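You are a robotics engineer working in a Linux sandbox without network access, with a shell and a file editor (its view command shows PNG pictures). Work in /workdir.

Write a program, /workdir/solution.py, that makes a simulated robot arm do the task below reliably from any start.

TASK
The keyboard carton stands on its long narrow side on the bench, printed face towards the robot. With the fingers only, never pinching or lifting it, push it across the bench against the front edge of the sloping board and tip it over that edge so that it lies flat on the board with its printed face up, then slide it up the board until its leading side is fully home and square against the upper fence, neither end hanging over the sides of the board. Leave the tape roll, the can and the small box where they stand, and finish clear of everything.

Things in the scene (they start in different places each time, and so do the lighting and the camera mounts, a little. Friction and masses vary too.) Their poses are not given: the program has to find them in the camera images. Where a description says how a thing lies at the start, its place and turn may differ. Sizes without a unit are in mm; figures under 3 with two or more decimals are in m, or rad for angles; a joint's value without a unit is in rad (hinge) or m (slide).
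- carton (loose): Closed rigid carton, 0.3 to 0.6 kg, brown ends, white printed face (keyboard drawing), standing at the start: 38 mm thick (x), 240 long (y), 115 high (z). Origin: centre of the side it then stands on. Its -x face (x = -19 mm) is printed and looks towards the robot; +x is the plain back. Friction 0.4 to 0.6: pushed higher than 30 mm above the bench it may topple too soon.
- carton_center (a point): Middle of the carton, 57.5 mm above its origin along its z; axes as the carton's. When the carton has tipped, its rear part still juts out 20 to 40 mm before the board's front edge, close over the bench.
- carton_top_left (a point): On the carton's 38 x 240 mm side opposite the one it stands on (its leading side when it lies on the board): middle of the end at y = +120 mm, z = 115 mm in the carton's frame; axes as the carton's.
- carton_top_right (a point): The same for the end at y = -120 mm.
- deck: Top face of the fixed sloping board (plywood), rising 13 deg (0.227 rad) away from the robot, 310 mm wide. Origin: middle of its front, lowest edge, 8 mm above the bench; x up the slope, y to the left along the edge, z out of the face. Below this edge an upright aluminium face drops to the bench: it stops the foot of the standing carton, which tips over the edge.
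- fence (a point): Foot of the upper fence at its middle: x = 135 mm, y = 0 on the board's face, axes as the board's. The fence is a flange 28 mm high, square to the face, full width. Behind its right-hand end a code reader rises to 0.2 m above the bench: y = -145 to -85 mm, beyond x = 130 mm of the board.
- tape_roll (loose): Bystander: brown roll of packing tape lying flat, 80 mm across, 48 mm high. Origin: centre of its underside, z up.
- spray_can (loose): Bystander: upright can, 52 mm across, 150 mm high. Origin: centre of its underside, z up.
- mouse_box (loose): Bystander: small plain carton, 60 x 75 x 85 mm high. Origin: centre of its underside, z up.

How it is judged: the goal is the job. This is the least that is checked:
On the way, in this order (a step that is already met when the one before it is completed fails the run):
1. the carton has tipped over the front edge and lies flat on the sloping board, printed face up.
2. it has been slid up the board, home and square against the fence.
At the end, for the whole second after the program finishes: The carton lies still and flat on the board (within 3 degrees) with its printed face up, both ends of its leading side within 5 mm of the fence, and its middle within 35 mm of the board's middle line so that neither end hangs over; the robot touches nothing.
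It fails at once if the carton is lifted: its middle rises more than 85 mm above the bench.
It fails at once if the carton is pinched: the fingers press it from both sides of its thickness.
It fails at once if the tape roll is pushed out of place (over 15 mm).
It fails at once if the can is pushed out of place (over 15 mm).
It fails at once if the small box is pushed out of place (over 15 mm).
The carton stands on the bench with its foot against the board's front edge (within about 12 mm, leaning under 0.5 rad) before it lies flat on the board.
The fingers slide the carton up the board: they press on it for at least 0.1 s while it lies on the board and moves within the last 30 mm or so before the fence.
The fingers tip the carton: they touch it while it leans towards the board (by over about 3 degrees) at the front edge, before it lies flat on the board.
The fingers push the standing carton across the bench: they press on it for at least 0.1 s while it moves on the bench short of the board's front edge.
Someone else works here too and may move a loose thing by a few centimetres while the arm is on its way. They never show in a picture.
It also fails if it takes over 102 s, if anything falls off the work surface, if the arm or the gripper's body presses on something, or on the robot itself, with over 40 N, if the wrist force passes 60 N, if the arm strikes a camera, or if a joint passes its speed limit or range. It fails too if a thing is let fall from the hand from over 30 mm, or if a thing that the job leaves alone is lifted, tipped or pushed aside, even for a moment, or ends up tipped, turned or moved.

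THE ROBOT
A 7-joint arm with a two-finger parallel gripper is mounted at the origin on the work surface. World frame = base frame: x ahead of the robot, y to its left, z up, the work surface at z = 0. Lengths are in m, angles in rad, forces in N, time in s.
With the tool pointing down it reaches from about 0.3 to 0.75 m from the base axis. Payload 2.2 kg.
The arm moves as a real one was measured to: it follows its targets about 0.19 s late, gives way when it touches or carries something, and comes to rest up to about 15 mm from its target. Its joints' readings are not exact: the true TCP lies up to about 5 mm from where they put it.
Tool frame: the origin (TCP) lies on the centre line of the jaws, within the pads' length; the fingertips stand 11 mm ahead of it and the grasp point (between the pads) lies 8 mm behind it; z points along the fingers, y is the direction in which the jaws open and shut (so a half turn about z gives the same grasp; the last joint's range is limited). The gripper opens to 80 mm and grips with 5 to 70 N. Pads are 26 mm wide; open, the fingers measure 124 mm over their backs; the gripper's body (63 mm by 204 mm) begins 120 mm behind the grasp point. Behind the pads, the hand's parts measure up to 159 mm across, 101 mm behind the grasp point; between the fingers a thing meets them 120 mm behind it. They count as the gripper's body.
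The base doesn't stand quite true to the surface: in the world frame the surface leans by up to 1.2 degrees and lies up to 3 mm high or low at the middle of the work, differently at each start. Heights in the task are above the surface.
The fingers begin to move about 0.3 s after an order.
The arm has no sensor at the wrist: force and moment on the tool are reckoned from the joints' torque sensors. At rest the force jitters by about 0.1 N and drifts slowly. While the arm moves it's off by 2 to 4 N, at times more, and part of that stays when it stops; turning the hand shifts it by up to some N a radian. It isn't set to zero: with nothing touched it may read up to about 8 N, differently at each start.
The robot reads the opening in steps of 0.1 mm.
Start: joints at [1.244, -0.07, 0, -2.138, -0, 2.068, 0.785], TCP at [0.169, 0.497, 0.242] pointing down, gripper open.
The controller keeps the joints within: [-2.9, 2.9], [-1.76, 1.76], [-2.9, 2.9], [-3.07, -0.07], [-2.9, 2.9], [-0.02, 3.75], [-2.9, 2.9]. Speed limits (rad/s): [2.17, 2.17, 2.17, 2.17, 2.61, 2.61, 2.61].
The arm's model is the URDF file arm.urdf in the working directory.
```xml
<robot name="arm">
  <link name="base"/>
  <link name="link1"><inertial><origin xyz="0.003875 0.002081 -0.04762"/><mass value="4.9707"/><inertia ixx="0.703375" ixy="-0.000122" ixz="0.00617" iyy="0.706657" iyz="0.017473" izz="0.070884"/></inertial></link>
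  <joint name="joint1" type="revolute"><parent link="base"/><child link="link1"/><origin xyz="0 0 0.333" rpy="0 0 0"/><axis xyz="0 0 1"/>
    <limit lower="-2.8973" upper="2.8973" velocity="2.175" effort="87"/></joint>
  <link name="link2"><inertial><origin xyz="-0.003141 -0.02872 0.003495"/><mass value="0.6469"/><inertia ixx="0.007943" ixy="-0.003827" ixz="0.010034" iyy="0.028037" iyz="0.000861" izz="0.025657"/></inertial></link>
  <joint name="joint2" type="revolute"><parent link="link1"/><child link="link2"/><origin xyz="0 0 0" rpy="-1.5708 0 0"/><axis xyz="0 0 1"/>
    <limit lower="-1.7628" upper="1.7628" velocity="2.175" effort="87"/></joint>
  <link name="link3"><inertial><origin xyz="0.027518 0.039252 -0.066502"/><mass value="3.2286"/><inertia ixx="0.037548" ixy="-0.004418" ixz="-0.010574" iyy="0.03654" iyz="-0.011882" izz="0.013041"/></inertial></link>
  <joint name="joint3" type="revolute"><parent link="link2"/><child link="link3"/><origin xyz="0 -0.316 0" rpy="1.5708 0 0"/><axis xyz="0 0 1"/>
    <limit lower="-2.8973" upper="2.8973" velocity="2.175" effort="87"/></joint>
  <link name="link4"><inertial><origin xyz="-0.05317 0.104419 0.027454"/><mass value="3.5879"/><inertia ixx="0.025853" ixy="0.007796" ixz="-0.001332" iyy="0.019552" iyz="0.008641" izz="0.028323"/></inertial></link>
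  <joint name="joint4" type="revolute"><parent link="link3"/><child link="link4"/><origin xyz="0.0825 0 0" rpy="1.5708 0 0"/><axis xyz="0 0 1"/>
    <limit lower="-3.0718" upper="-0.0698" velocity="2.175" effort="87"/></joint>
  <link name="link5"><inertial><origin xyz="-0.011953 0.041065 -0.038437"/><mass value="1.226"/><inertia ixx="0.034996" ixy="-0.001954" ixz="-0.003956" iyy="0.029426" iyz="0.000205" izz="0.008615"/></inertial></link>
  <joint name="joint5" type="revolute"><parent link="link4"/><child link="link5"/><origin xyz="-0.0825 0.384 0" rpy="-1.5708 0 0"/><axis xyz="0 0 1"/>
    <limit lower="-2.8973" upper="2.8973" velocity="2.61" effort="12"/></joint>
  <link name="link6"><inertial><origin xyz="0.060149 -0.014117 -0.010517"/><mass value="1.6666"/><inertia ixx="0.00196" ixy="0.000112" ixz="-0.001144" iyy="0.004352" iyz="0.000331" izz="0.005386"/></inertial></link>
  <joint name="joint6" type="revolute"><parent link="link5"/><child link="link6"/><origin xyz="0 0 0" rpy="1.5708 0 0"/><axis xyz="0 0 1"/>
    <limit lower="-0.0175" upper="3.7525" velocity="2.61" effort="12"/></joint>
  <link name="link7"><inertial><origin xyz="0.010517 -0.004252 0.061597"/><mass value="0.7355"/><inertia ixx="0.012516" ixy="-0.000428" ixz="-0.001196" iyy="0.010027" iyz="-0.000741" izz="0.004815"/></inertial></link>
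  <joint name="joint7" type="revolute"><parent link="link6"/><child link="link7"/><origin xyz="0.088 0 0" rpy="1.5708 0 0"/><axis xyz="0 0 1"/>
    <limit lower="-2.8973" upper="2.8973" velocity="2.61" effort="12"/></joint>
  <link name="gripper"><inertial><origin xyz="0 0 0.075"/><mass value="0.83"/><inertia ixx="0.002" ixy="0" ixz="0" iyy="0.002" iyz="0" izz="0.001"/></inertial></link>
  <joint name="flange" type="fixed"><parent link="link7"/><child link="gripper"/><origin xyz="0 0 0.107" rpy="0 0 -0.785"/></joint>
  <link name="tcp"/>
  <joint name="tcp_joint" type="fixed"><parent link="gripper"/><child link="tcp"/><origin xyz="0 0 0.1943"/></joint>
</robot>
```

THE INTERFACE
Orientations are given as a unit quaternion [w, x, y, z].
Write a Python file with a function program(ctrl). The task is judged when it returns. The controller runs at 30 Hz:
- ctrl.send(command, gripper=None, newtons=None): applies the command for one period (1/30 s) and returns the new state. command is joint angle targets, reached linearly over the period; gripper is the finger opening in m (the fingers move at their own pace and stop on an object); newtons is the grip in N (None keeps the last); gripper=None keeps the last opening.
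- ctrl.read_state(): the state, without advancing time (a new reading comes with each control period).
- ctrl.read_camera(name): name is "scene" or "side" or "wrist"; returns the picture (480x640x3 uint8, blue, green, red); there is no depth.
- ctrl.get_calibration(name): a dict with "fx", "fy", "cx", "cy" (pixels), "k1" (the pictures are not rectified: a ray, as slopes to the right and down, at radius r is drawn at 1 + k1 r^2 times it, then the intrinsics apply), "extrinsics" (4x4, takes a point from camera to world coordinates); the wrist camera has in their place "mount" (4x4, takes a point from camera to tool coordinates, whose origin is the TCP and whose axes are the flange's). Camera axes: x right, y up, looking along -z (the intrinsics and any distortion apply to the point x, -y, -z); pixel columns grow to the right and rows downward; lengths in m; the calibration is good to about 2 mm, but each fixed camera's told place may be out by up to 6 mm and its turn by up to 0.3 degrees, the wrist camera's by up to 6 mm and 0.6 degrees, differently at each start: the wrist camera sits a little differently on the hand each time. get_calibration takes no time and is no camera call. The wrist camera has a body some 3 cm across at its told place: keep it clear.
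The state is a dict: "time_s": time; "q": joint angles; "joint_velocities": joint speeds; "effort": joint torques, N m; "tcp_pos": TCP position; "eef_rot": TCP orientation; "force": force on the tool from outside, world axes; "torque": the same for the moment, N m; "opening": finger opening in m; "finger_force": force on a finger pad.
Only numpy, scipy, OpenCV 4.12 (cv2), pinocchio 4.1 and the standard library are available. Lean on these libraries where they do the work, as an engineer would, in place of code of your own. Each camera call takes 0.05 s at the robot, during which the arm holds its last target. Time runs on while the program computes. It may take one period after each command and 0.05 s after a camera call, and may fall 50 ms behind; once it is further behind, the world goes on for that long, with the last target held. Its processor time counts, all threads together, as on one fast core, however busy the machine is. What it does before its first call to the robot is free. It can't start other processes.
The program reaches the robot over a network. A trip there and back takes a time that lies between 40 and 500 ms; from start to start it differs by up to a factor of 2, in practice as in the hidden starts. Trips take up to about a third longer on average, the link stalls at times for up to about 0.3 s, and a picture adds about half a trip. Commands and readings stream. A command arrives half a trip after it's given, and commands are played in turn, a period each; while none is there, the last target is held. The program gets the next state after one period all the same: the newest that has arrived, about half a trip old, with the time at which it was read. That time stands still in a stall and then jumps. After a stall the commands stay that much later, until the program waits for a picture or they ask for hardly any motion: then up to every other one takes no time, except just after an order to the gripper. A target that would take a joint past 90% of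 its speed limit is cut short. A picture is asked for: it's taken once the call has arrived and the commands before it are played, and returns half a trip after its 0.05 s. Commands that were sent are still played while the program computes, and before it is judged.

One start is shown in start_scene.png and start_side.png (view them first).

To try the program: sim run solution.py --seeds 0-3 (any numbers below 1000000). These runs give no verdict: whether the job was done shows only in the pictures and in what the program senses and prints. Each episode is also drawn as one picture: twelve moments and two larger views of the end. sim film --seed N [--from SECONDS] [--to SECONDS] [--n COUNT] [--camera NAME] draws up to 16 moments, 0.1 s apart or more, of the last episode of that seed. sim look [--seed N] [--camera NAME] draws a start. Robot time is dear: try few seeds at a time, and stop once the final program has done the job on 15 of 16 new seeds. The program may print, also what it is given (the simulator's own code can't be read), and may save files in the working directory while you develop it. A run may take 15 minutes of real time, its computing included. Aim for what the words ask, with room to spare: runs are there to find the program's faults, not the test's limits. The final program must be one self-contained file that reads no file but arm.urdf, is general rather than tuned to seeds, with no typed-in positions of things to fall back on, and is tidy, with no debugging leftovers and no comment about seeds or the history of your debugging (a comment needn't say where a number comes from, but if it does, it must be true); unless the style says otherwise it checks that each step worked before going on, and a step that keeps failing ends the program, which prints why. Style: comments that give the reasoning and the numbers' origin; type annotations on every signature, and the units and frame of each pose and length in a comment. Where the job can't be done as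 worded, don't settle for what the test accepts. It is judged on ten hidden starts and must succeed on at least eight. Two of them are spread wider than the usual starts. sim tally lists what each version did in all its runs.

View /workdir/start_scene.png

View /workdir/start_side.png

```bash
cd /workdir; ls -la; sim --help; sim run --help; sim look --help; sim film --help; nproc; python3 -V
```

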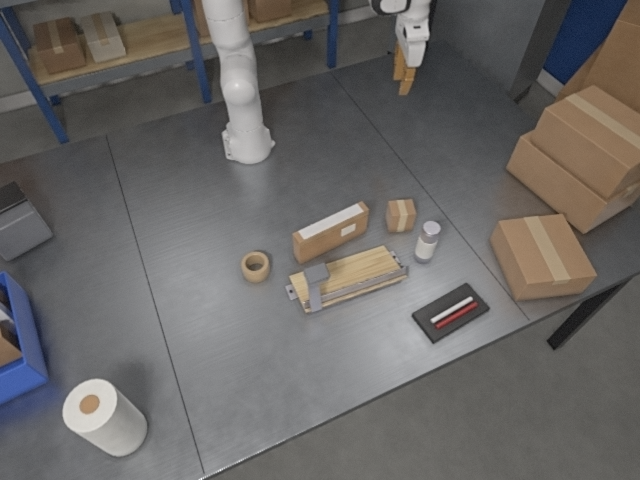

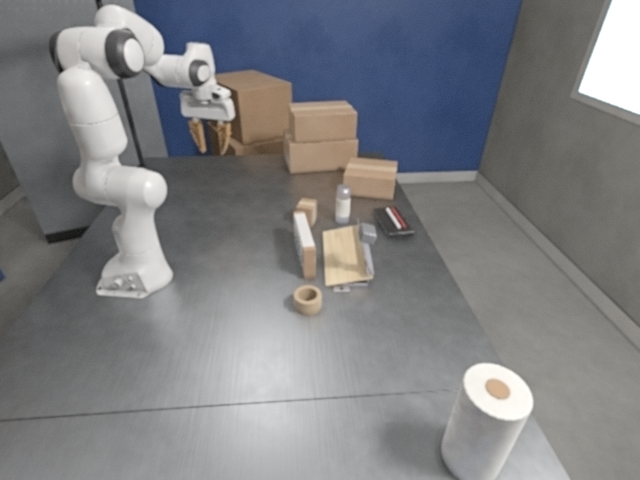

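```text
total 740
drwxr-xr-x  3 agent agent   4096 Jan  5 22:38 .
drwxr-xr-x 23 root  root    4096 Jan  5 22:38 ..
-rw-r--r--  1 agent agent   3568 Jan  1  1970 arm.urdf
drwxr-xr-x  2 agent agent   4096 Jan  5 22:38 pics
-rw-r--r--  1 agent agent 385082 Jan  1  1970 start_scene.png
-rw-r--r--  1 agent agent 349142 Jan  1  1970 start_side.png
usage: sim [-h] {run,look,film,tally} ...

positional arguments:
  {run,look,film,tally}

options:
  -h, --help            show this help message and exit
usage: sim run [-h] [--seeds SEEDS] [--film] program

positional arguments:
  program

options:
  -h, --help     show this help message and exit
  --seeds SEEDS
  --film
usage: sim look [-h] [--seed SEED] [--camera CAMERA]

options:
  -h, --help       show this help message and exit
  --seed SEED
  --camera CAMERA
usage: sim film [-h] [--seed SEED] [--from START] [--to STOP] [--n N]
                [--camera CAMERA]

options:
  -h, --help       show this help message and exit
  --seed SEED
  --from START
  --to STOP
  --n N
  --camera CAMERA
4
Python 3.13.15
```

```bash
cd /workdir; for s in 0 1 2 3 4 5 6 7; do sim look --seed $s; done; sim look --seed 0 --camera wrist; ls pics; sim tally
```

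```text
picture: /workdir/pics/look_1.png
picture: /workdir/pics/look_2.png
picture: /workdir/pics/look_3.png
picture: /workdir/pics/look_4.png
picture: /workdir/pics/look_5.png
picture: /workdir/pics/look_6.png
picture: /workdir/pics/look_7.png
picture: /workdir/pics/look_8.png
picture: /workdir/pics/look_9.png
look_1.png
look_2.png
look_3.png
look_4.png
look_5.png
look_6.png
look_7.png
look_8.png
look_9.png
no runs yet
```

```bash
cd /workdir; python3 -c "
import cv2,numpy as np
ims=[cv2.imread(f'pics/look_{i}.png') for i in range(1,10)]
print([i.shape for i in ims])
c=[cv2.resize(i[150:370,200:500],None,fx=1.6,fy=1.6,interpolation=cv2.INTER_CUBIC) for i in ims[:8]]
cv2.imwrite('/tmp/m.png',np.vstack([np.hstack(c[:4]),np.hstack(c[4:])]))
"
```

View /tmp/m.png

View /workdir/pics/look_9.png

```text
[(480, 640, 3), (480, 640, 3), (480, 640, 3), (480, 640, 3), (480, 640, 3), (480, 640, 3), (480, 640, 3), (480, 640, 3), (480, 640, 3)]
```

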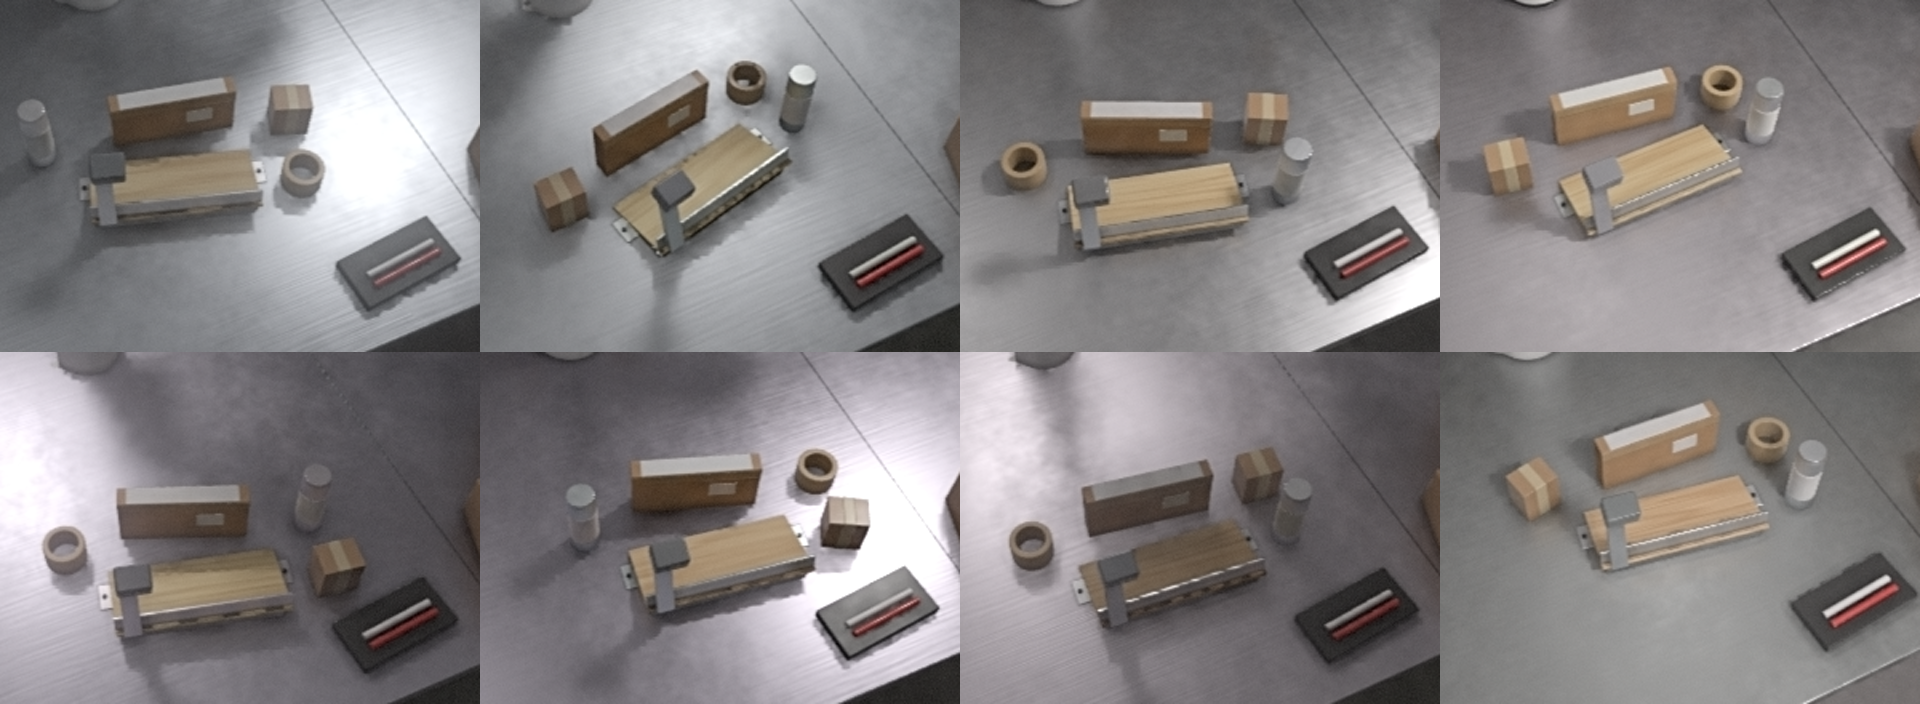

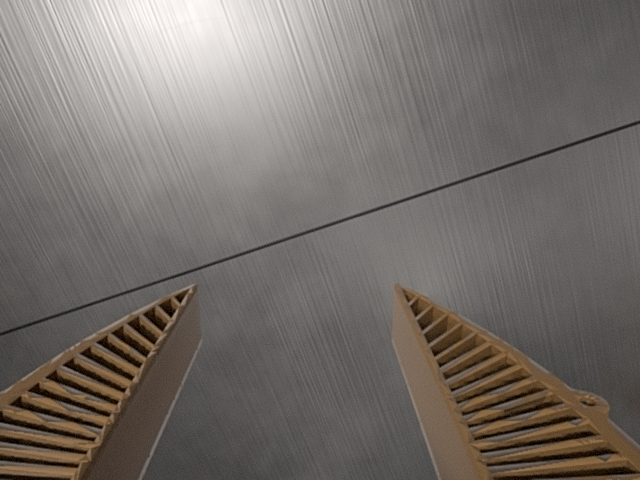

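```bash
mkdir -p /workdir/dev /workdir/data; cd /workdir; cat > dev/cal.py <<'E'
import numpy as np,os,sys
def program(ctrl):
    np.set_printoptions(precision=4,suppress=True)
    print(os.getcwd())
    for n in ('scene','side','wrist'): print(n,ctrl.get_calibration(n))
    print(ctrl.read_state())
    ctrl.read_camera('scene'); print(ctrl.read_state()['time_s'])
    ctrl.read_camera('scene'); print(ctrl.read_state()['time_s'])
E
time sim run dev/cal.py --seeds 0; sim tally
```

```text
seed 0: ran (2.45 s)
  peaks (forces smoothed over 0.04 s; joint_speed as a share of its limit): {'wrist_N': 0.03, 'joint_speed': 0.0}
  printed:
    /workdir
    scene {'fx': 473.4026181300774, 'fy': 473.4026181300774, 'cx': 311.09893107807324, 'cy': 239.5246757953257, 'k1': -0.0067993602054791475, 'extrinsics': array([[ 0.3801, -0.7618,  0.5246,  1.2514],
           [ 0.9248,  0.3046, -0.2277, -0.3194],
           [ 0.0137,  0.5718,  0.8203,  1.2352],
           [ 0.    ,  0.    ,  0.    ,  1.    ]])}
    side {'fx': 387.60605415198955, 'fy': 387.60605415198955, 'cx': 315.34566320652937, 'cy': 239.91682920310905, 'k1': 0.014651937147983875, 'extrinsics': array([[ 0.9972,  0.0359, -0.065 ,  0.458 ],
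           [-0.074 ,  0.552 , -0.8306, -1.0148],
           [ 0.006 ,  0.8331,  0.5531,  0.7602],
           [ 0.    ,  0.    ,  0.    ,  1.    ]])}
    wrist {'fx': 481.4655004951084, 'fy': 481.4655004951084, 'cx': 313.52530481211056, 'cy': 236.7259100977771, 'k1': -0.06799620183413943, 'mount': array([[-0.0008,  0.9625,  0.2714,  0.0813],
           [ 1.    ,  0.0007,  0.0002,  0.0096],
           [ 0.    ,  0.2714, -0.9625, -0.1745],
           [ 0.    ,  0.    ,  0.    ,  1.    ]])}
    {'time_s': 0.0, 'q': array([ 1.244 , -0.0707, -0.0001, -2.1377, -0.    ,  2.0679,  0.785 ]), 'joint_velocities': array([-0.0039, -0.0013, -0.0035, -0.0006,  0.0016,  0.0053,  0.0003]), 'effort': array([  0.4764, -28.7659,   0.4611,  22.7643,   0.7993,   2.0926,
            -0.0249]), 'tcp_pos': array([0.1686, 0.4974, 0.2425]), 'eef_rot': array([-0.0002,  0.8127,  0.5826,  0.0003]), 'force': array([ 1.4695,  1.164 , -1.8437]), 'torque': array([ 0.1445, -0.3306, -0.0946]), 'finger_force': 0.0, 'opening': 0.080444}
    0.375
    0.9833
1 run
version 1, dev/cal.py: 1 runs, on seeds 0; peak wrist force 0 N, highest fall 0 mm, largest shift of a thing to be left alone 0 mm
The program as it stands hasn't run.

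real	0m2.771s
user	0m0.054s
sys	0m0.008s
```

```bash
cd /workdir; cat > dev/collect.py <<'E'
import numpy as np,os,pickle,pinocchio as pin,glob
from scipy.spatial.transform import Rotation as Rot, Slerp
m=pin.buildModelFromUrdf('arm.urdf'); d=m.createData(); F=m.getFrameId('tcp')
def fk(q):
    pin.framesForwardKinematics(m,d,q); return d.oMf[F].translation.copy(), d.oMf[F].rotation.copy()
def ik(p,R,q):
    q=q.copy()
    for _ in range(30):
        pp,RR=fk(q); e=np.r_[p-pp,pin.log3(R@RR.T)]
        J=pin.computeFrameJacobian(m,d,q,F,pin.LOCAL_WORLD_ALIGNED); J[:,2]=0
        q+=J.T@np.linalg.solve(J@J.T+1e-5*np.eye(6),e)
        if np.abs(e).max()<1e-6:break
    return q
def tool(yaw,tilt): return Rot.from_euler('ZYX',[yaw,-tilt,np.pi]).as_matrix()
def program(ctrl):
    D={'cal':{n:ctrl.get_calibration(n) for n in('scene','side','wrist')},'shots':[],'log':[]}
    S={'q':ctrl.read_state()['q'].copy()}
    def shot(n): 
        im=ctrl.read_camera(n); D['shots'].append((n,im,ctrl.read_state()))
    def move(p,R,T,hold=.8):
        p0,R0=fk(S['q']); sl=Slerp([0,1],Rot.from_matrix([R0,R])); n=int(T*30)
        for i in range(1,n+1+int(hold*30)):
            s=min(i/n,1); s=s*s*(3-2*s); pp=p0+(np.array(p)-p0)*s
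            S['q']=ik(pp,sl(s).as_matrix(),S['q']); st=ctrl.send(S['q']); D['log'].append((pp,S['q'].copy(),st))
    shot('scene');shot('side')
    move([.46,0,.33],tool(0,.3),2.5); shot('wrist')
    if EXTRA:
        shot('scene');shot('side')
        move([.38,0,.22],tool(0,.6),1.5); shot('wrist')
        move([.38,0,.05],tool(0,.4),1.5); shot('wrist');shot('scene');shot('side')
        move([.38,0,.025],tool(0,.4),1.)
        move([.38,0,-.005],tool(0,.4),3.); shot('side')
        move([.38,0,.05],tool(0,.4),1.)
    pickle.dump(D,open('data/c_%.5f.pkl'%D['cal']['scene']['fx'],'wb')); print(D['cal']['scene']['fx'])
EXTRA=True
E
sim run dev/collect.py --seeds 0; python3 -c "
import pickle,glob,cv2,numpy as np
np.set_printoptions(precision=1,suppress=True,linewidth=150)
D=pickle.load(open(glob.glob('data/c_*')[0],'rb'))
s=[x[1] for x in D['shots']]
cv2.imwrite('/tmp/m.png',np.vstack([np.hstack(s[2:5]),np.hstack([s[5],s[6],s[8]])]))
for p,q,st in D['log'][::6]: print('%.2f'%st['time_s'],p*1e3,(st['tcp_pos']-p)*1e3,st['force'],(st['q']-q)*1e3)
"
```

View /tmp/m.png

```text
seed 0: ran (22.78 s)
  peaks (forces smoothed over 0.04 s; joint_speed as a share of its limit): {'wrist_N': 47.45, 'joint_speed': 0.47}
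  printed:
    473.4026181300774
seed 0 drawn, picture: /workdir/pics/film_2_0.png
1 run
1.02 [168.8 497.1 242.6] [-0.1  0.3 -0. ] [ 1.3  0.7 -2. ] [ 0.4  0.7 -0.   0.8  0.1 -0.1 -0.3]
1.17 [175.8 485.2 244.7] [-7.1 12.2 -2.1] [ 1.5  1.  -2. ] [ 18.5  34.1  -0.   34.8   5.2  -7.1 -14.3]
1.42 [191.9 457.7 249.5] [-23.2  39.7  -7. ] [ 1.6  1.  -1.8] [ 62.7 109.   -0.  107.9  16.8 -19.7 -43.9]
1.60 [215.2 417.8 256.5] [-45.5  79.1 -14.1] [ 0.8  2.3 -2.3] [132.4 213.   -0.9 201.   32.8 -30.4 -79.6]
1.81 [244.2 368.4 265.2] [-63.8 117.6 -23.6] [ 0.9  2.3 -2.8] [ 208.1  316.1   -2.5  276.5   49.9  -34.1 -102.3]
2.00 [276.8 312.7 275. ] [-77.6 146.5 -28.8] [ 0.1  3.2 -4.1] [288.1 373.   -4.9 301.5  61.3 -31.6 -94.6]
2.17 [311.4 253.7 285.4] [-88.7 169.1 -31. ] [ 1.3  2.7 -3. ] [378.4 382.7  -7.  285.1  54.9 -29.7 -59. ]
2.42 [346.1 194.4 295.8] [-85.  163.7 -28.4] [ 3.7 -0.2 -1.7] [420.1 295.8 -10.1 198.3  30.6 -37.3  -3.5]
2.61 [379.2 137.9 305.8] [-96.  177.5 -30.6] [ 3.3  1.3 -2.2] [495.6 220.  -11.3 131.3   8.4 -57.6  40.7]
2.80 [408.9  87.2 314.7] [-94.1 173.2 -30.5] [ 4.2 -0.4 -2.5] [501.1 113.1 -11.5  53.2 -16.4 -85.1  70.4]
2.98 [433.3  45.5 322. ] [-88.4 161.  -28.1] [ 4.8  0.8 -2.4] [ 464.2   12.2  -11.8  -14.2  -34.1 -104.7   80.2]
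3.18 [450.8  15.8 327.2] [-72.3 128.  -22.5] [ 4.8 -2.1 -1.2] [ 362.2  -62.8  -11.8  -61.1  -46.1 -102.5   59. ]
3.41 [459.4   1.  329.8] [-51.3  81.1 -17.5] [ 4.5 -1.8 -1.8] [231.  -87.2 -11.8 -79.5 -52.  -71.7  34.9]
3.56 [460.   0. 330.] [-38.   47.9 -12.9] [ 5.6 -3.8 -1.4] [146.3 -83.7 -11.8 -75.6 -51.6 -47.3  26.8]
3.77 [460.   0. 330.] [-21.   13.7  -6.4] [ 5.7 -4.6 -0.3] [ 59.  -55.  -11.8 -48.9 -41.7 -22.4  22.1]
3.96 [460.   0. 330.] [-11.1  -1.5  -4.3] [ 4.9 -3.6 -0.1] [ 21.2 -27.6 -11.8 -26.5 -35.3 -11.7  21.9]
4.19 [460.   0. 330.] [-7.3 -4.3 -4.5] [ 5.2 -2.4 -0.7] [ 14.  -12.5 -11.7 -15.3 -32.8  -9.9  21.9]
6.18 [458.2  -0.  327.5] [-5.2 -4.2 -1.9] [ 5.5 -2.9 -1. ] [ 14.   -1.4 -11.7   2.5 -32.5 -23.2  21.9]
6.42 [449.9  -0.  316.1] [ 3.1 -4.2  9.5] [ 5.6 -2.8 -1.2] [ 14.   46.2 -11.7  80.  -32.4 -84.3  21.9]
6.62 [436.9  -0.  298.2] [16.3 -4.2 27.5] [ 5.2 -2.8 -0.9] [  14.   119.5  -11.7  199.   -32.4 -178.4   21.9]
6.77 [421.3  -0.  276.8] [33.4 -4.1 48.9] [ 4.9 -3.2 -0.7] [  14.1  205.3  -11.7  334.   -32.2 -279.4   21.9]
7.03 [405.6  -0.  255.2] [47.5 -3.1 53.2] [ 6.8 -5.2 -0.9] [  14.1  270.6  -11.7  396.8  -31.8 -304.6   21.9]
7.21 [392.   -0.  236.5] [50.6 -2.1 53.1] [ 6.9 -3.3 -0.3] [  14.1  291.2  -11.7  407.5  -31.8 -305.5   21.9]
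7.40 [382.7  -0.  223.8] [44.4 -0.7 44.9] [ 6.8 -4.7  1.2] [  14.1  265.1  -11.7  354.7  -31.8 -260.8   21.9]
7.61 [380.   0. 220.] [29.7  0.6 27.7] [ 6.3 -3.5  1.1] [  13.9  196.1  -11.7  243.9  -31.8 -175.6   21.9]
7.82 [380.   0. 220.] [27.8  1.5 30.7] [ 5.1 -5.6 -0.4] [ 13.  120.  -11.7 159.1 -31.8 -76.7  21.9]
8.02 [380.   0. 220.] [37.2  1.6 60. ] [ 5.5 -3.7  2. ] [ 12.3  60.6 -11.7 150.4 -31.8 -35.   21.9]
8.22 [380.   0. 220.] [39.3  1.7 72.6] [ 4.3 -4.3  2. ] [ 12.   30.5 -11.7 146.5 -31.8 -25.3  21.9]
9.03 [380.    0.  219.8] [38.6  1.7 72.6] [ 4.7 -4.4  2.4] [ 12.   24.1 -11.7 141.3 -31.8 -22.7  21.9]
9.22 [380.    0.  208.9] [38.6  1.7 83.4] [ 4.5 -4.6  2.2] [ 12.  -17.6 -11.7 146.7 -31.8 -57.1  21.9]
9.43 [380.    0.  185.6] [ 38.6   1.7 106.7] [ 4.7 -4.6  2.3] [  12.  -117.7  -11.7  154.   -31.8 -137.    21.9]
9.62 [380.    0.  154.7] [ 38.7   1.7 137.3] [ 4.7 -4.4  2.8] [  12.  -269.7  -11.7  150.7  -31.8 -246.9   21.9]
9.83 [380.    0.  120.9] [ 39.8   1.9 165.3] [ 5.4 -4.5  3.8] [  11.8 -438.9  -11.7  124.8  -31.7 -347.3   21.9]
10.03 [380.    0.   89.1] [ 45.1   2.3 183.6] [ 3.2 -3.   2.4] [  11.5 -557.4  -11.6   93.2  -31.4 -403.3   21.6]
10.23 [380.    0.   64.2] [ 53.5   2.7 179.2] [ 5.4 -4.5  3.2] [  10.6 -567.3  -11.6   65.3  -32.2 -384.1   22.2]
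10.43 [380.   0.  51.] [ 57.    3.1 146. ] [ 5.9 -4.4  1.2] [   9.6 -460.6  -11.6   48.   -32.  -298.    22.1]
10.63 [380.   0.  50.] [50.5  3.3 92.4] [ 6.9 -5.1  1.4] [   8.6 -273.4  -11.6   46.6  -31.8 -178.7   22.1]
10.77 [380.   0.  50.] [58.4  2.2 81.9] [-0.9 -4.4 29.4] [   5.1 -185.6  -11.6   49.6  -29.7  -66.4   22.1]
11.02 [380.   0.  50.] [67.8  1.  82.7] [ 1.5 -5.4 31.7] [   2.5 -138.7  -11.6   54.4  -26.5   14.5   22.1]
11.22 [380.   0.  50.] [70.6  0.5 83. ] [ 1.2 -6.  31.2] [   1.9 -128.1  -11.6   59.9  -25.4   24.9   22.1]
13.26 [380.   -0.   48.8] [71.5  0.4 84.3] [ 0.9 -5.8 30.9] [   1.8 -132.8  -11.6   61.2  -24.9   19.3   22.1]
13.44 [380.   -0.   43.5] [71.4  0.4 89.5] [ 0.6 -5.6 30.7] [   1.8 -164.7  -11.6   57.5  -24.9   -8.8   22. ]
13.64 [380.   -0.   36.3] [71.5  0.4 96.8] [ 0.8 -6.3 30.7] [   1.8 -208.5  -11.6   51.5  -24.8  -46.5   22. ]
13.83 [380.   -0.   29.4] [ 72.4   0.3 103.6] [ 1.4 -6.  32.9] [   1.6 -244.   -11.6   45.2  -24.5  -70.8   22. ]
14.04 [380.   -0.   25.3] [ 75.3  -0.1 107.4] [ 2.1 -4.9 37. ] [   0.8 -248.6  -11.6   41.3  -23.6  -55.9   22. ]
14.25 [380.   0.  25.] [ 80.2  -0.8 107.3] [ 4.  -5.7 40.6] [  -0.4 -218.6  -11.6   44.5  -22.1   -7.2   22. ]
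14.42 [380.   0.  25.] [ 84.8  -1.5 106.9] [ 6.3 -7.  42.1] [  -1.3 -190.9  -11.7   50.6  -20.5   30.7   22. ]
14.66 [380.   0.  25.] [ 90.5  -2.3 106.3] [ 8.1 -7.  40.5] [  -2.3 -161.5  -11.6   61.9  -18.6   62.4   22. ]
14.86 [380.   0.  25.] [ 92.9  -2.7 106. ] [ 8.8 -7.  40.9] [  -2.6 -152.5  -11.6   68.4  -17.6   66.8   22. ]
14.99 [380.   -0.   24.8] [ 93.5  -2.9 106.1] [ 9.4 -6.8 40.7] [  -2.7 -151.4  -11.6   70.1  -17.3   66.4   22. ]
15.23 [380.  -0.  24.] [ 93.8  -2.9 106.9] [ 9.  -7.5 41. ] [  -2.7 -155.5  -11.6   70.1  -17.1   62.4   22. ]
15.46 [380.   -0.   22.5] [ 93.9  -2.9 108.4] [ 9.  -7.2 41.1] [  -2.7 -164.3  -11.6   68.7  -17.1   55.1   22. ]
15.63 [380.   -0.   20.5] [ 94.   -2.9 110.4] [ 9.4 -7.3 40.9] [  -2.7 -175.6  -11.6   66.5  -17.    46.5   22. ]
15.80 [380.   -0.   18.1] [ 94.2  -3.  112.7] [ 9.5 -6.8 41.1] [  -2.8 -187.7  -11.6   63.8  -16.9   38.7   22. ]
16.02 [380.   -0.   15.4] [ 94.9  -3.  115.2] [ 9.5 -6.1 42. ] [  -2.9 -197.9  -11.6   61.3  -16.6   35.    22. ]
16.24 [380.   -0.   12.5] [ 96.1  -3.2 117.8] [ 9.9 -6.4 43.6] [  -3.1 -205.8  -11.6   59.4  -16.4   34.4   22.8]
16.40 [380.   -0.    9.5] [ 97.3  -3.4 120.4] [ 9.5 -7.  43.8] [  -3.4 -214.9  -11.6   57.5  -16.2   32.    23.7]
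16.64 [380.   -0.    6.5] [ 99.6  -3.8 122.8] [11.4 -5.9 44.4] [  -4.  -216.7  -11.6   57.5  -15.8   38.6   25.3]
16.82 [380.   -0.    3.7] [101.5  -4.1 125. ] [13.1 -6.9 44.6] [  -4.4 -220.1  -11.6   57.3  -15.5   42.1   26.8]
17.05 [380.   -0.    1.1] [104.   -4.5 126.8] [14.5 -7.6 47.1] [  -5.  -217.9  -11.6   58.8  -15.1   51.2   28.7]
17.23 [380.   -0.   -1.2] [106.   -4.8 128.4] [15.1 -8.  47.2] [  -5.5 -217.3  -11.6   59.9  -14.8   57.1   30.2]
17.43 [380.  -0.  -3.] [108.5  -5.2 129.4] [16.3 -9.3 47.2] [  -6.1 -211.7  -11.6   62.7  -14.4   67.1   32. ]
17.65 [380.   -0.   -4.3] [111.4  -5.6 129.7] [16.4 -9.7 44.9] [  -6.7 -202.2  -11.6   68.3  -13.9   77.2   33.8]
17.82 [380.  -0.  -5.] [113.8  -6.1 129.5] [17.3 -7.3 46.8] [  -7.2 -193.   -11.6   74.   -13.5   84.7   35.3]
18.06 [380.   0.  -5.] [117.   -6.6 128.3] [20.9 -7.8 47.5] [  -7.9 -176.5  -11.6   83.   -12.9   96.7   37.3]
18.24 [380.   0.  -5.] [119.   -6.9 127.4] [20.4 -8.6 46.3] [  -8.3 -166.5  -11.6   88.8  -12.5  103.1   38.7]
18.38 [380.   0.  -5.] [120.1  -7.1 127. ] [21.4 -9.3 46.4] [  -8.5 -161.2  -11.6   92.2  -12.2  106.    39.4]
18.65 [380.   0.  -5.] [121.4  -7.4 126.4] [22.3 -9.  46.4] [  -8.7 -155.7  -11.6   96.4  -11.9  107.7   40.2]
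19.43 [380.   -0.   -2.3] [121.9  -7.5 123.5] [22.6 -9.2 46. ] [  -8.8 -138.2  -11.6  101.8  -11.7  119.7   40.6]
19.58 [380.   -0.    9.3] [121.9  -7.5 111.9] [22.7 -9.2 46. ] [ -8.8 -69.6 -11.6 117.  -11.7 173.1  40.6]
19.82 [380.   -0.   25.2] [121.9  -7.5  96. ] [22.5 -9.3 45.8] [ -8.8  26.7 -11.6 135.3 -11.7 251.3  40.6]
19.99 [380.   -0.   40.4] [122.1  -7.5  81.2] [21.8 -8.9 43.5] [ -8.8 117.6 -11.6 149.3 -11.8 328.5  40.6]
20.21 [380.   -0.   49.3] [120.3  -7.5  74.1] [18.7 -7.  36.5] [ -8.8 139.  -11.6 155.9 -11.8 322.   40.7]
20.43 [380.   0.  50.] [113.6  -6.9  77.1] [17.  -6.8 30.1] [ -8.8  72.7 -10.4 151.5 -11.8 215.   40.7]
20.59 [380.   0.  50.] [104.5  -5.5  80.2] [12.9 -4.8 28.6] [ -8.8  13.5  -7.8 136.8 -11.8 140.   40.7]
20.81 [380.   0.  50.] [93.3 -3.8 82.5] [ 8.  -5.  29.7] [ -7.9 -41.8  -5.  113.6 -11.8  85.3  38. ]
21.00 [380.   0.  50.] [88.7 -3.  83. ] [ 7.7 -4.5 29.9] [ -6.9 -59.   -4.3 101.2 -11.8  77.2  35.6]
```

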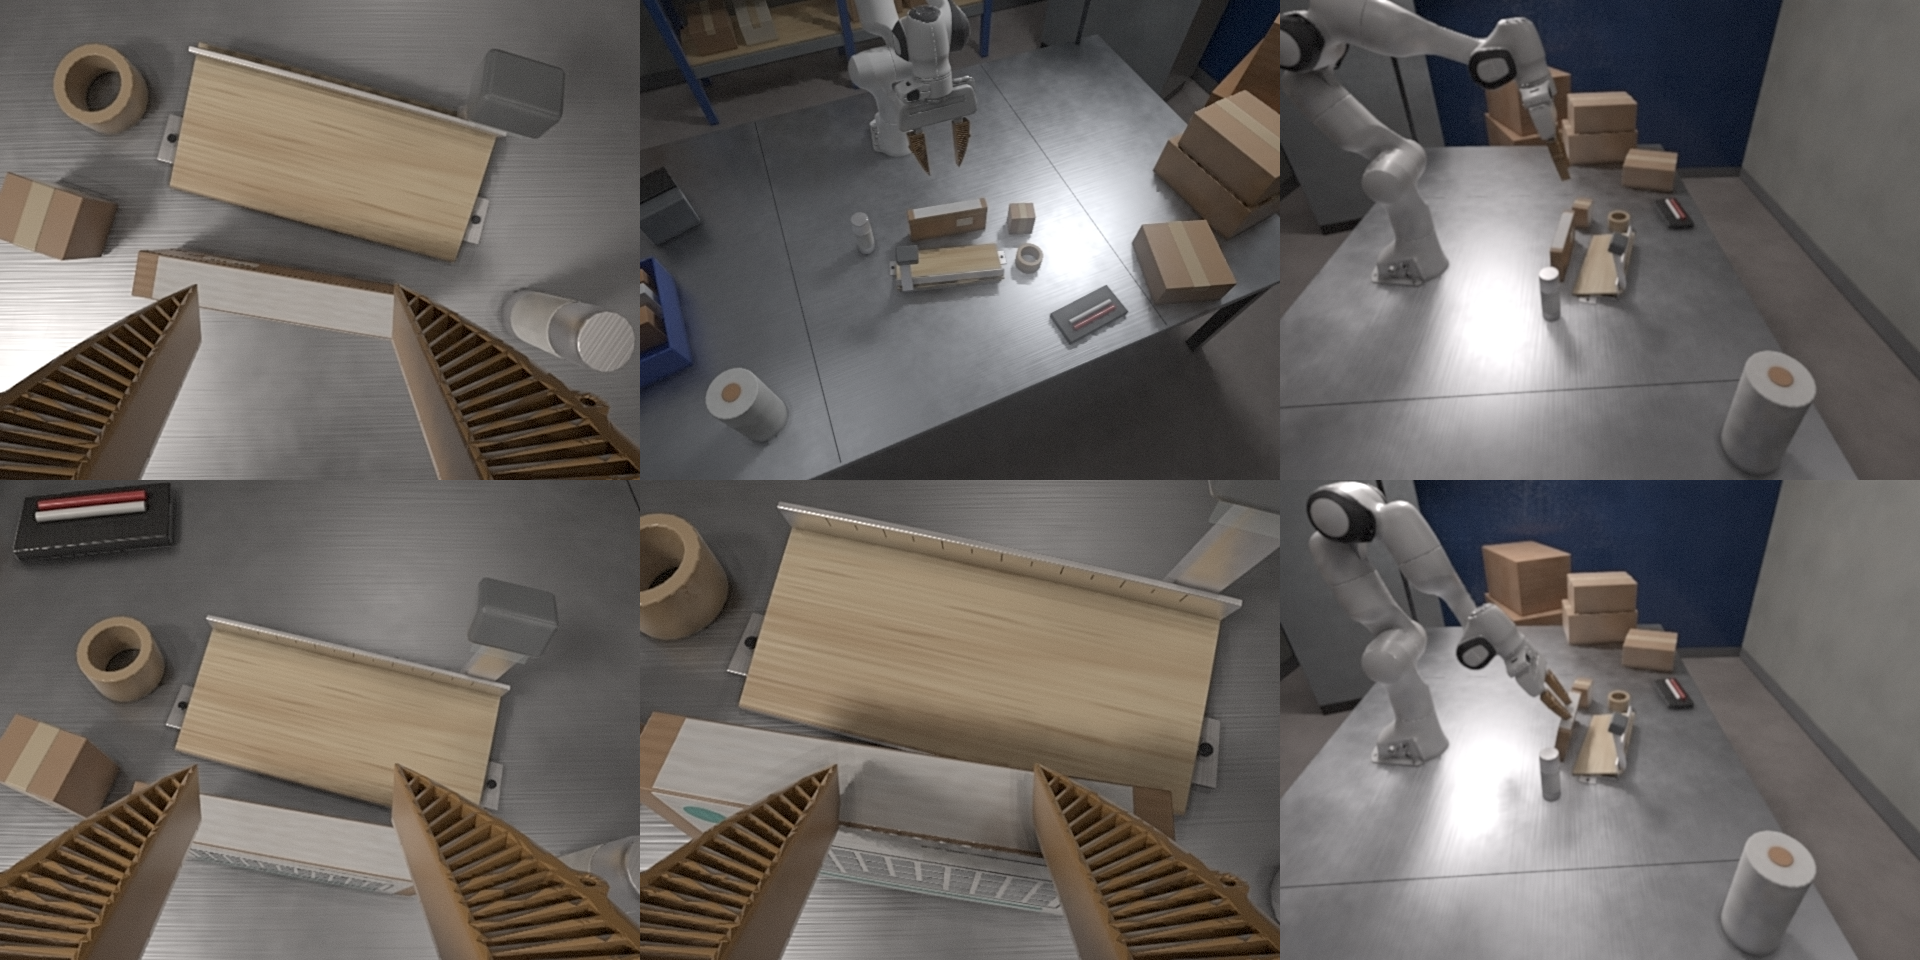

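```bash
cd /workdir; python3 -c "
import sys; sys.path.insert(0,'dev')
from collect import *
np.set_printoptions(precision=2,suppress=True,linewidth=150)
D=pickle.load(open(glob.glob('data/c_*')[0],'rb'))
for p,q,st in D['log'][90:260:12]: print(q,st['q'])
for x in (.32,.36,.40,.45):
  for z in (.02,.1,.17,.3):
    print(x,z,[ik(np.array([x,0,z]),tool(0,t),np.array([0,0,0,-2.5,0,2.5,.78]))[[1,3,5]] for t in (0,.12,.2,.3)])
"
sed -i 's/EXTRA=True/EXTRA=False/; s/move(\[.46,0,.33\],tool(0,.3),2.5); shot(.wrist.)/move([.36,0,.30],tool(0,.25),2.5,1.); shot("wrist")/' dev/collect.py; grep -n "2.5" dev/collect.py
```

```text
[ 0.   -0.57 -0.   -2.49 -0.    2.21  0.79] [ 0.02 -0.6  -0.01 -2.51 -0.04  2.2   0.81]
[ 0.   -0.58 -0.   -2.5  -0.    2.23  0.79] [ 0.01 -0.59 -0.01 -2.5  -0.03  2.2   0.81]
[ 0.   -0.71 -0.   -2.7  -0.    2.38  0.79] [ 0.01 -0.59 -0.01 -2.5  -0.03  2.2   0.81]
[ 0.   -0.88 -0.   -2.98 -0.    2.6   0.79] [ 0.01 -0.61 -0.01 -2.58 -0.03  2.3   0.81]
[ 0.   -1.   -0.   -3.17 -0.    2.76  0.79] [ 0.01 -0.74 -0.01 -2.82 -0.03  2.5   0.81]
[ 0.   -1.02 -0.   -3.19 -0.    2.77  0.79] [ 0.01 -0.9  -0.01 -3.03 -0.03  2.7   0.81]
[ 0.   -1.02 -0.   -3.19 -0.    2.77  0.79] [ 0.01 -0.99 -0.01 -3.05 -0.03  2.75  0.81]
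[ 0.   -0.98 -0.   -3.2  -0.    2.81  0.79] [ 0.01 -0.99 -0.01 -3.05 -0.03  2.75  0.81]
[-0.   -0.72 -0.   -3.21 -0.    3.    0.79] [ 0.01 -0.99 -0.01 -3.05 -0.03  2.76  0.81]
[-0.   -0.36 -0.   -3.16 -0.    3.25  0.79] [ 0.01 -0.92 -0.01 -3.07 -0.03  2.85  0.81]
[ 0.   -0.15 -0.   -3.12  0.    3.37  0.78] [ 0.01 -0.61 -0.01 -3.07 -0.03  3.07  0.81]
[ 0.   -0.15 -0.   -3.12  0.    3.37  0.78] [ 0.01 -0.33 -0.01 -3.07 -0.03  3.3   0.81]
[ 0.   -0.15 -0.   -3.12  0.    3.37  0.78] [ 0.   -0.28 -0.01 -3.06 -0.03  3.4   0.81]
[ 0.   -0.11 -0.   -3.11  0.    3.41  0.78] [ 0.   -0.27 -0.01 -3.06 -0.02  3.4   0.81]
[ 0.   -0.02 -0.   -3.1   0.    3.48  0.78] [ 0.   -0.27 -0.01 -3.06 -0.02  3.41  0.81]
0.32 0.02 [array([-0.16, -2.98,  2.81]), array([-0.2 , -3.08,  3.  ]), array([-0.2 , -3.14,  3.15]), array([-0.15, -3.21,  3.36])]
0.32 0.1 [array([-0.47, -2.95,  2.47]), array([-0.58, -3.06,  2.61]), array([-0.64, -3.14,  2.7 ]), array([-0.71, -3.23,  2.82])]
0.32 0.17 [array([-0.65, -2.86,  2.21]), array([-0.78, -2.97,  2.31]), array([-0.87, -3.05,  2.38]), array([-0.99, -3.15,  2.46])]
0.32 0.3 [array([-0.77, -2.59,  1.82]), array([-0.9 , -2.7 ,  1.92]), array([-0.99, -2.77,  1.98]), array([-1.11, -2.85,  2.05])]
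0.36 0.02 [array([-0.06, -2.85,  2.79]), array([-0.09, -2.96,  2.98]), array([-0.1 , -3.02,  3.13]), array([-0.07, -3.09,  3.33])]
0.36 0.1 [array([-0.33, -2.83,  2.5 ]), array([-0.41, -2.94,  2.65]), array([-0.46, -3.02,  2.76]), array([-0.5 , -3.11,  2.9 ])]
0.36 0.17 [array([-0.5 , -2.75,  2.26]), array([-0.61, -2.87,  2.38]), array([-0.68, -2.94,  2.47]), array([-0.76, -3.04,  2.58])]
0.36 0.3 [array([-0.63, -2.5 ,  1.87]), array([-0.75, -2.61,  1.98]), array([-0.83, -2.69,  2.06]), array([-0.93, -2.78,  2.15])]
0.4 0.02 [array([ 0.03, -2.73,  2.76]), array([-0.  , -2.84,  2.95]), array([-0.01, -2.9 ,  3.09]), array([ 0.01, -2.98,  3.28])]
0.4 0.1 [array([-0.21, -2.71,  2.5 ]), array([-0.28, -2.82,  2.66]), array([-0.32, -2.9 ,  2.78]), array([-0.35, -2.99,  2.94])]
0.4 0.17 [array([-0.36, -2.64,  2.28]), array([-0.45, -2.76,  2.42]), array([-0.51, -2.83,  2.52]), array([-0.58, -2.93,  2.65])]
0.4 0.3 [array([-0.5 , -2.4 ,  1.91]), array([-0.61, -2.52,  2.03]), array([-0.68, -2.6 ,  2.12]), array([-0.77, -2.7 ,  2.22])]
0.45 0.02 [array([ 0.14, -2.57,  2.71]), array([ 0.1 , -2.68,  2.9 ]), array([ 0.09, -2.75,  3.04]), array([ 0.1 , -2.82,  3.22])]
0.45 0.1 [array([-0.07, -2.55,  2.48]), array([-0.13, -2.67,  2.66]), array([-0.17, -2.74,  2.78]), array([-0.19, -2.83,  2.94])]
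0.45 0.17 [array([-0.2 , -2.48,  2.28]), array([-0.29, -2.61,  2.44]), array([-0.34, -2.69,  2.55]), array([-0.39, -2.79,  2.69])]
0.45 0.3 [array([-0.34, -2.27,  1.93]), array([-0.44, -2.39,  2.07]), array([-0.51, -2.48,  2.16]), array([-0.59, -2.58,  2.29])]
26:    move([.36,0,.30],tool(0,.25),2.5,1.); shot("wrist")
```

```bash
cd /workdir; mv data/c_* data/first.pkl; sed -i 's/move(\[.36,0,.30\],tool(0,.25),2.5,1.)/move([.36,0,.38],tool(0,.45),2.2,1.2)/' dev/collect.py; sim run dev/collect.py --seeds 1-8 | grep -v drawn; python3 -c "
import pickle,glob,cv2,numpy as np,os
Ds=[pickle.load(open(f,'rb')) for f in sorted(glob.glob('data/c_*'))]
s=[D['shots'][2][1] for D in Ds]+[Ds[0]['shots'][1][1]]
cv2.imwrite('/tmp/m.png',np.vstack([np.hstack(s[i:i+3]) for i in (0,3,6)]))
c=[cv2.resize(D['shots'][1][1][170:350,220:420],None,fx=2.4,fy=2.4,interpolation=cv2.INTER_CUBIC) for D in Ds]
cv2.imwrite('/tmp/m2.png',np.vstack([np.hstack(c[:4]),np.hstack(c[4:])]))
"
```

View /tmp/m.png

View /tmp/m2.png

```text
seed 1: ran (5.97 s)
  peaks (forces smoothed over 0.04 s; joint_speed as a share of its limit): {'wrist_N': 1.12, 'joint_speed': 0.48}
  printed:
    473.4026181300774
seed 2: ran (6.52 s)
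  peaks (forces smoothed over 0.04 s; joint_speed as a share of its limit): {'wrist_N': 1.12, 'joint_speed': 0.48}
  printed:
    473.4026181300774
seed 3: ran (6.57 s)
  peaks (forces smoothed over 0.04 s; joint_speed as a share of its limit): {'wrist_N': 1.09, 'joint_speed': 0.47}
  printed:
    473.4026181300774
seed 4: ran (5.97 s)
  peaks (forces smoothed over 0.04 s; joint_speed as a share of its limit): {'wrist_N': 1.1, 'joint_speed': 0.48}
  printed:
    473.4026181300774
seed 5: ran (6.27 s)
  peaks (forces smoothed over 0.04 s; joint_speed as a share of its limit): {'wrist_N': 1.12, 'joint_speed': 0.48}
  printed:
    473.4026181300774
seed 6: ran (6.2 s)
  peaks (forces smoothed over 0.04 s; joint_speed as a share of its limit): {'wrist_N': 1.12, 'joint_speed': 0.48}
  printed:
    473.4026181300774
seed 7: ran (5.97 s)
  peaks (forces smoothed over 0.04 s; joint_speed as a share of its limit): {'wrist_N': 1.16, 'joint_speed': 0.48}
  printed:
    473.4026181300774
seed 8: ran (6.19 s)
  peaks (forces smoothed over 0.04 s; joint_speed as a share of its limit): {'wrist_N': 2.84, 'joint_speed': 0.51}
  printed:
    473.4026181300774
8 run
Traceback (most recent call last):
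  File "<string>", line 5, in <module>
    cv2.imwrite('/tmp/m.png',np.vstack([np.hstack(s[i:i+3]) for i in (0,3,6)]))
                                        ~~~~~~~~~^^^^^^^^^^
ValueError: need at least one array to concatenate
```

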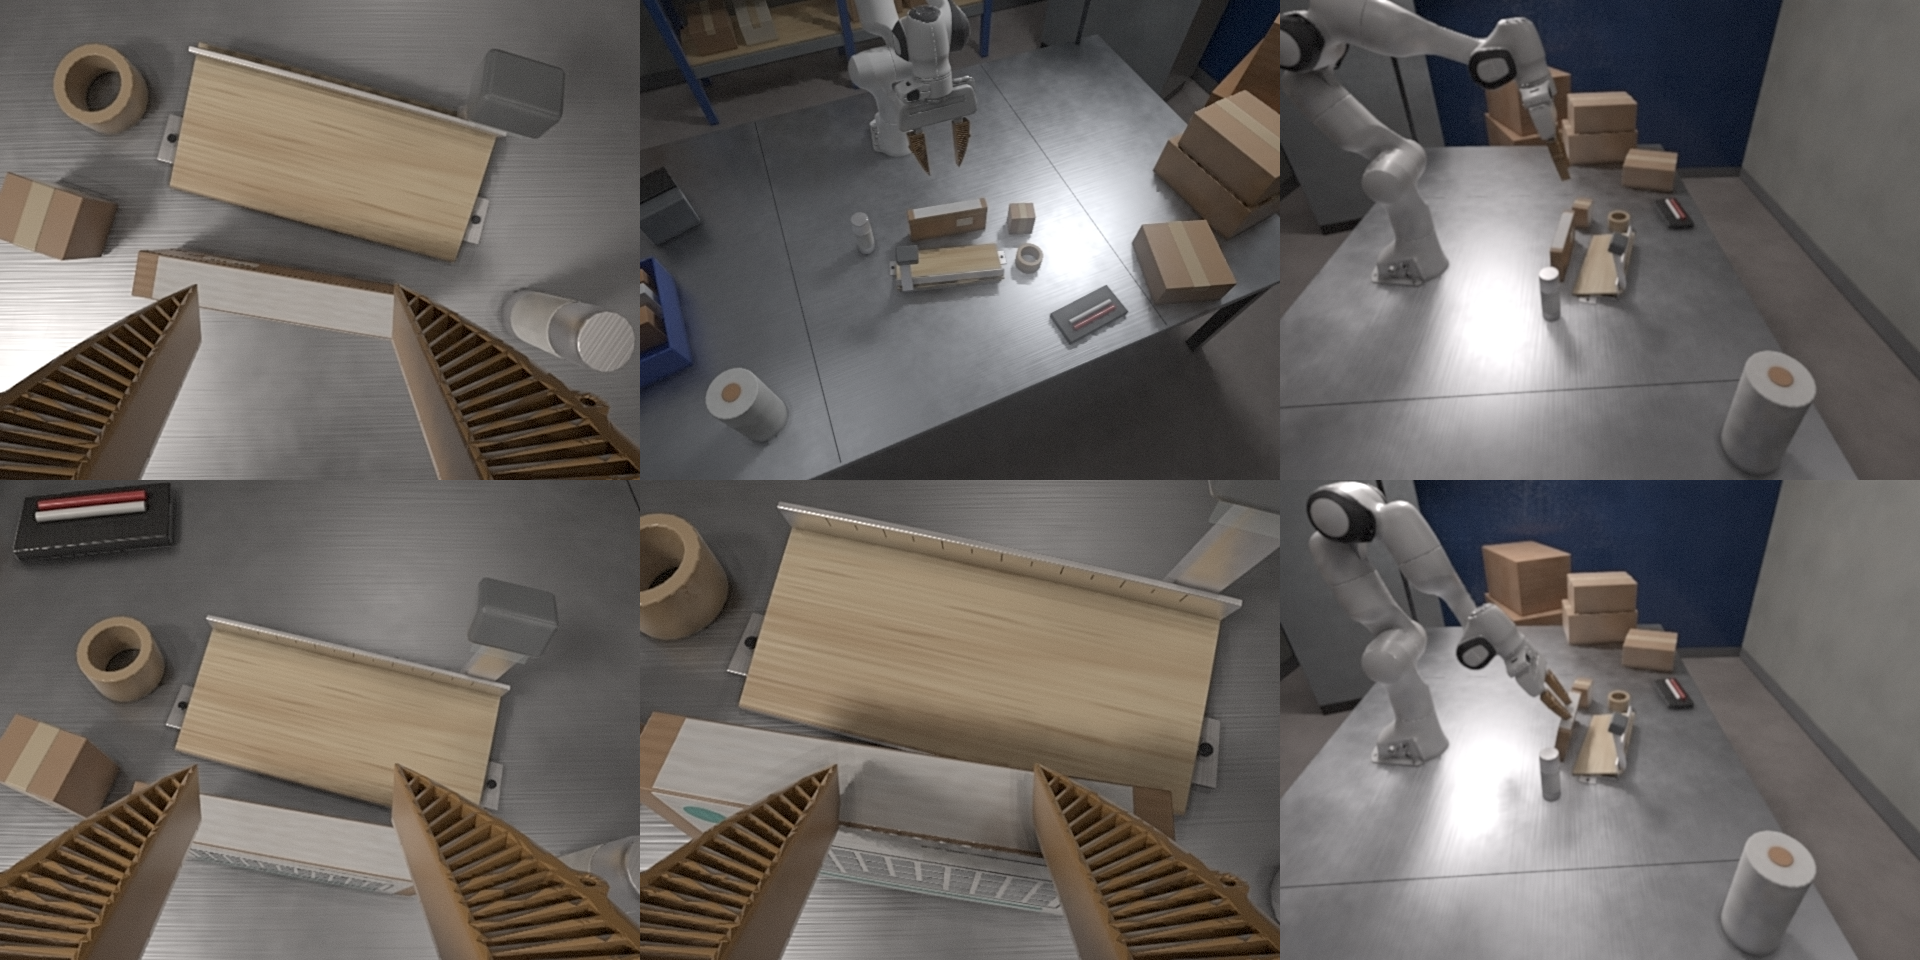

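```text
The path /tmp/m2.png does not exist. Please provide a valid path.
```

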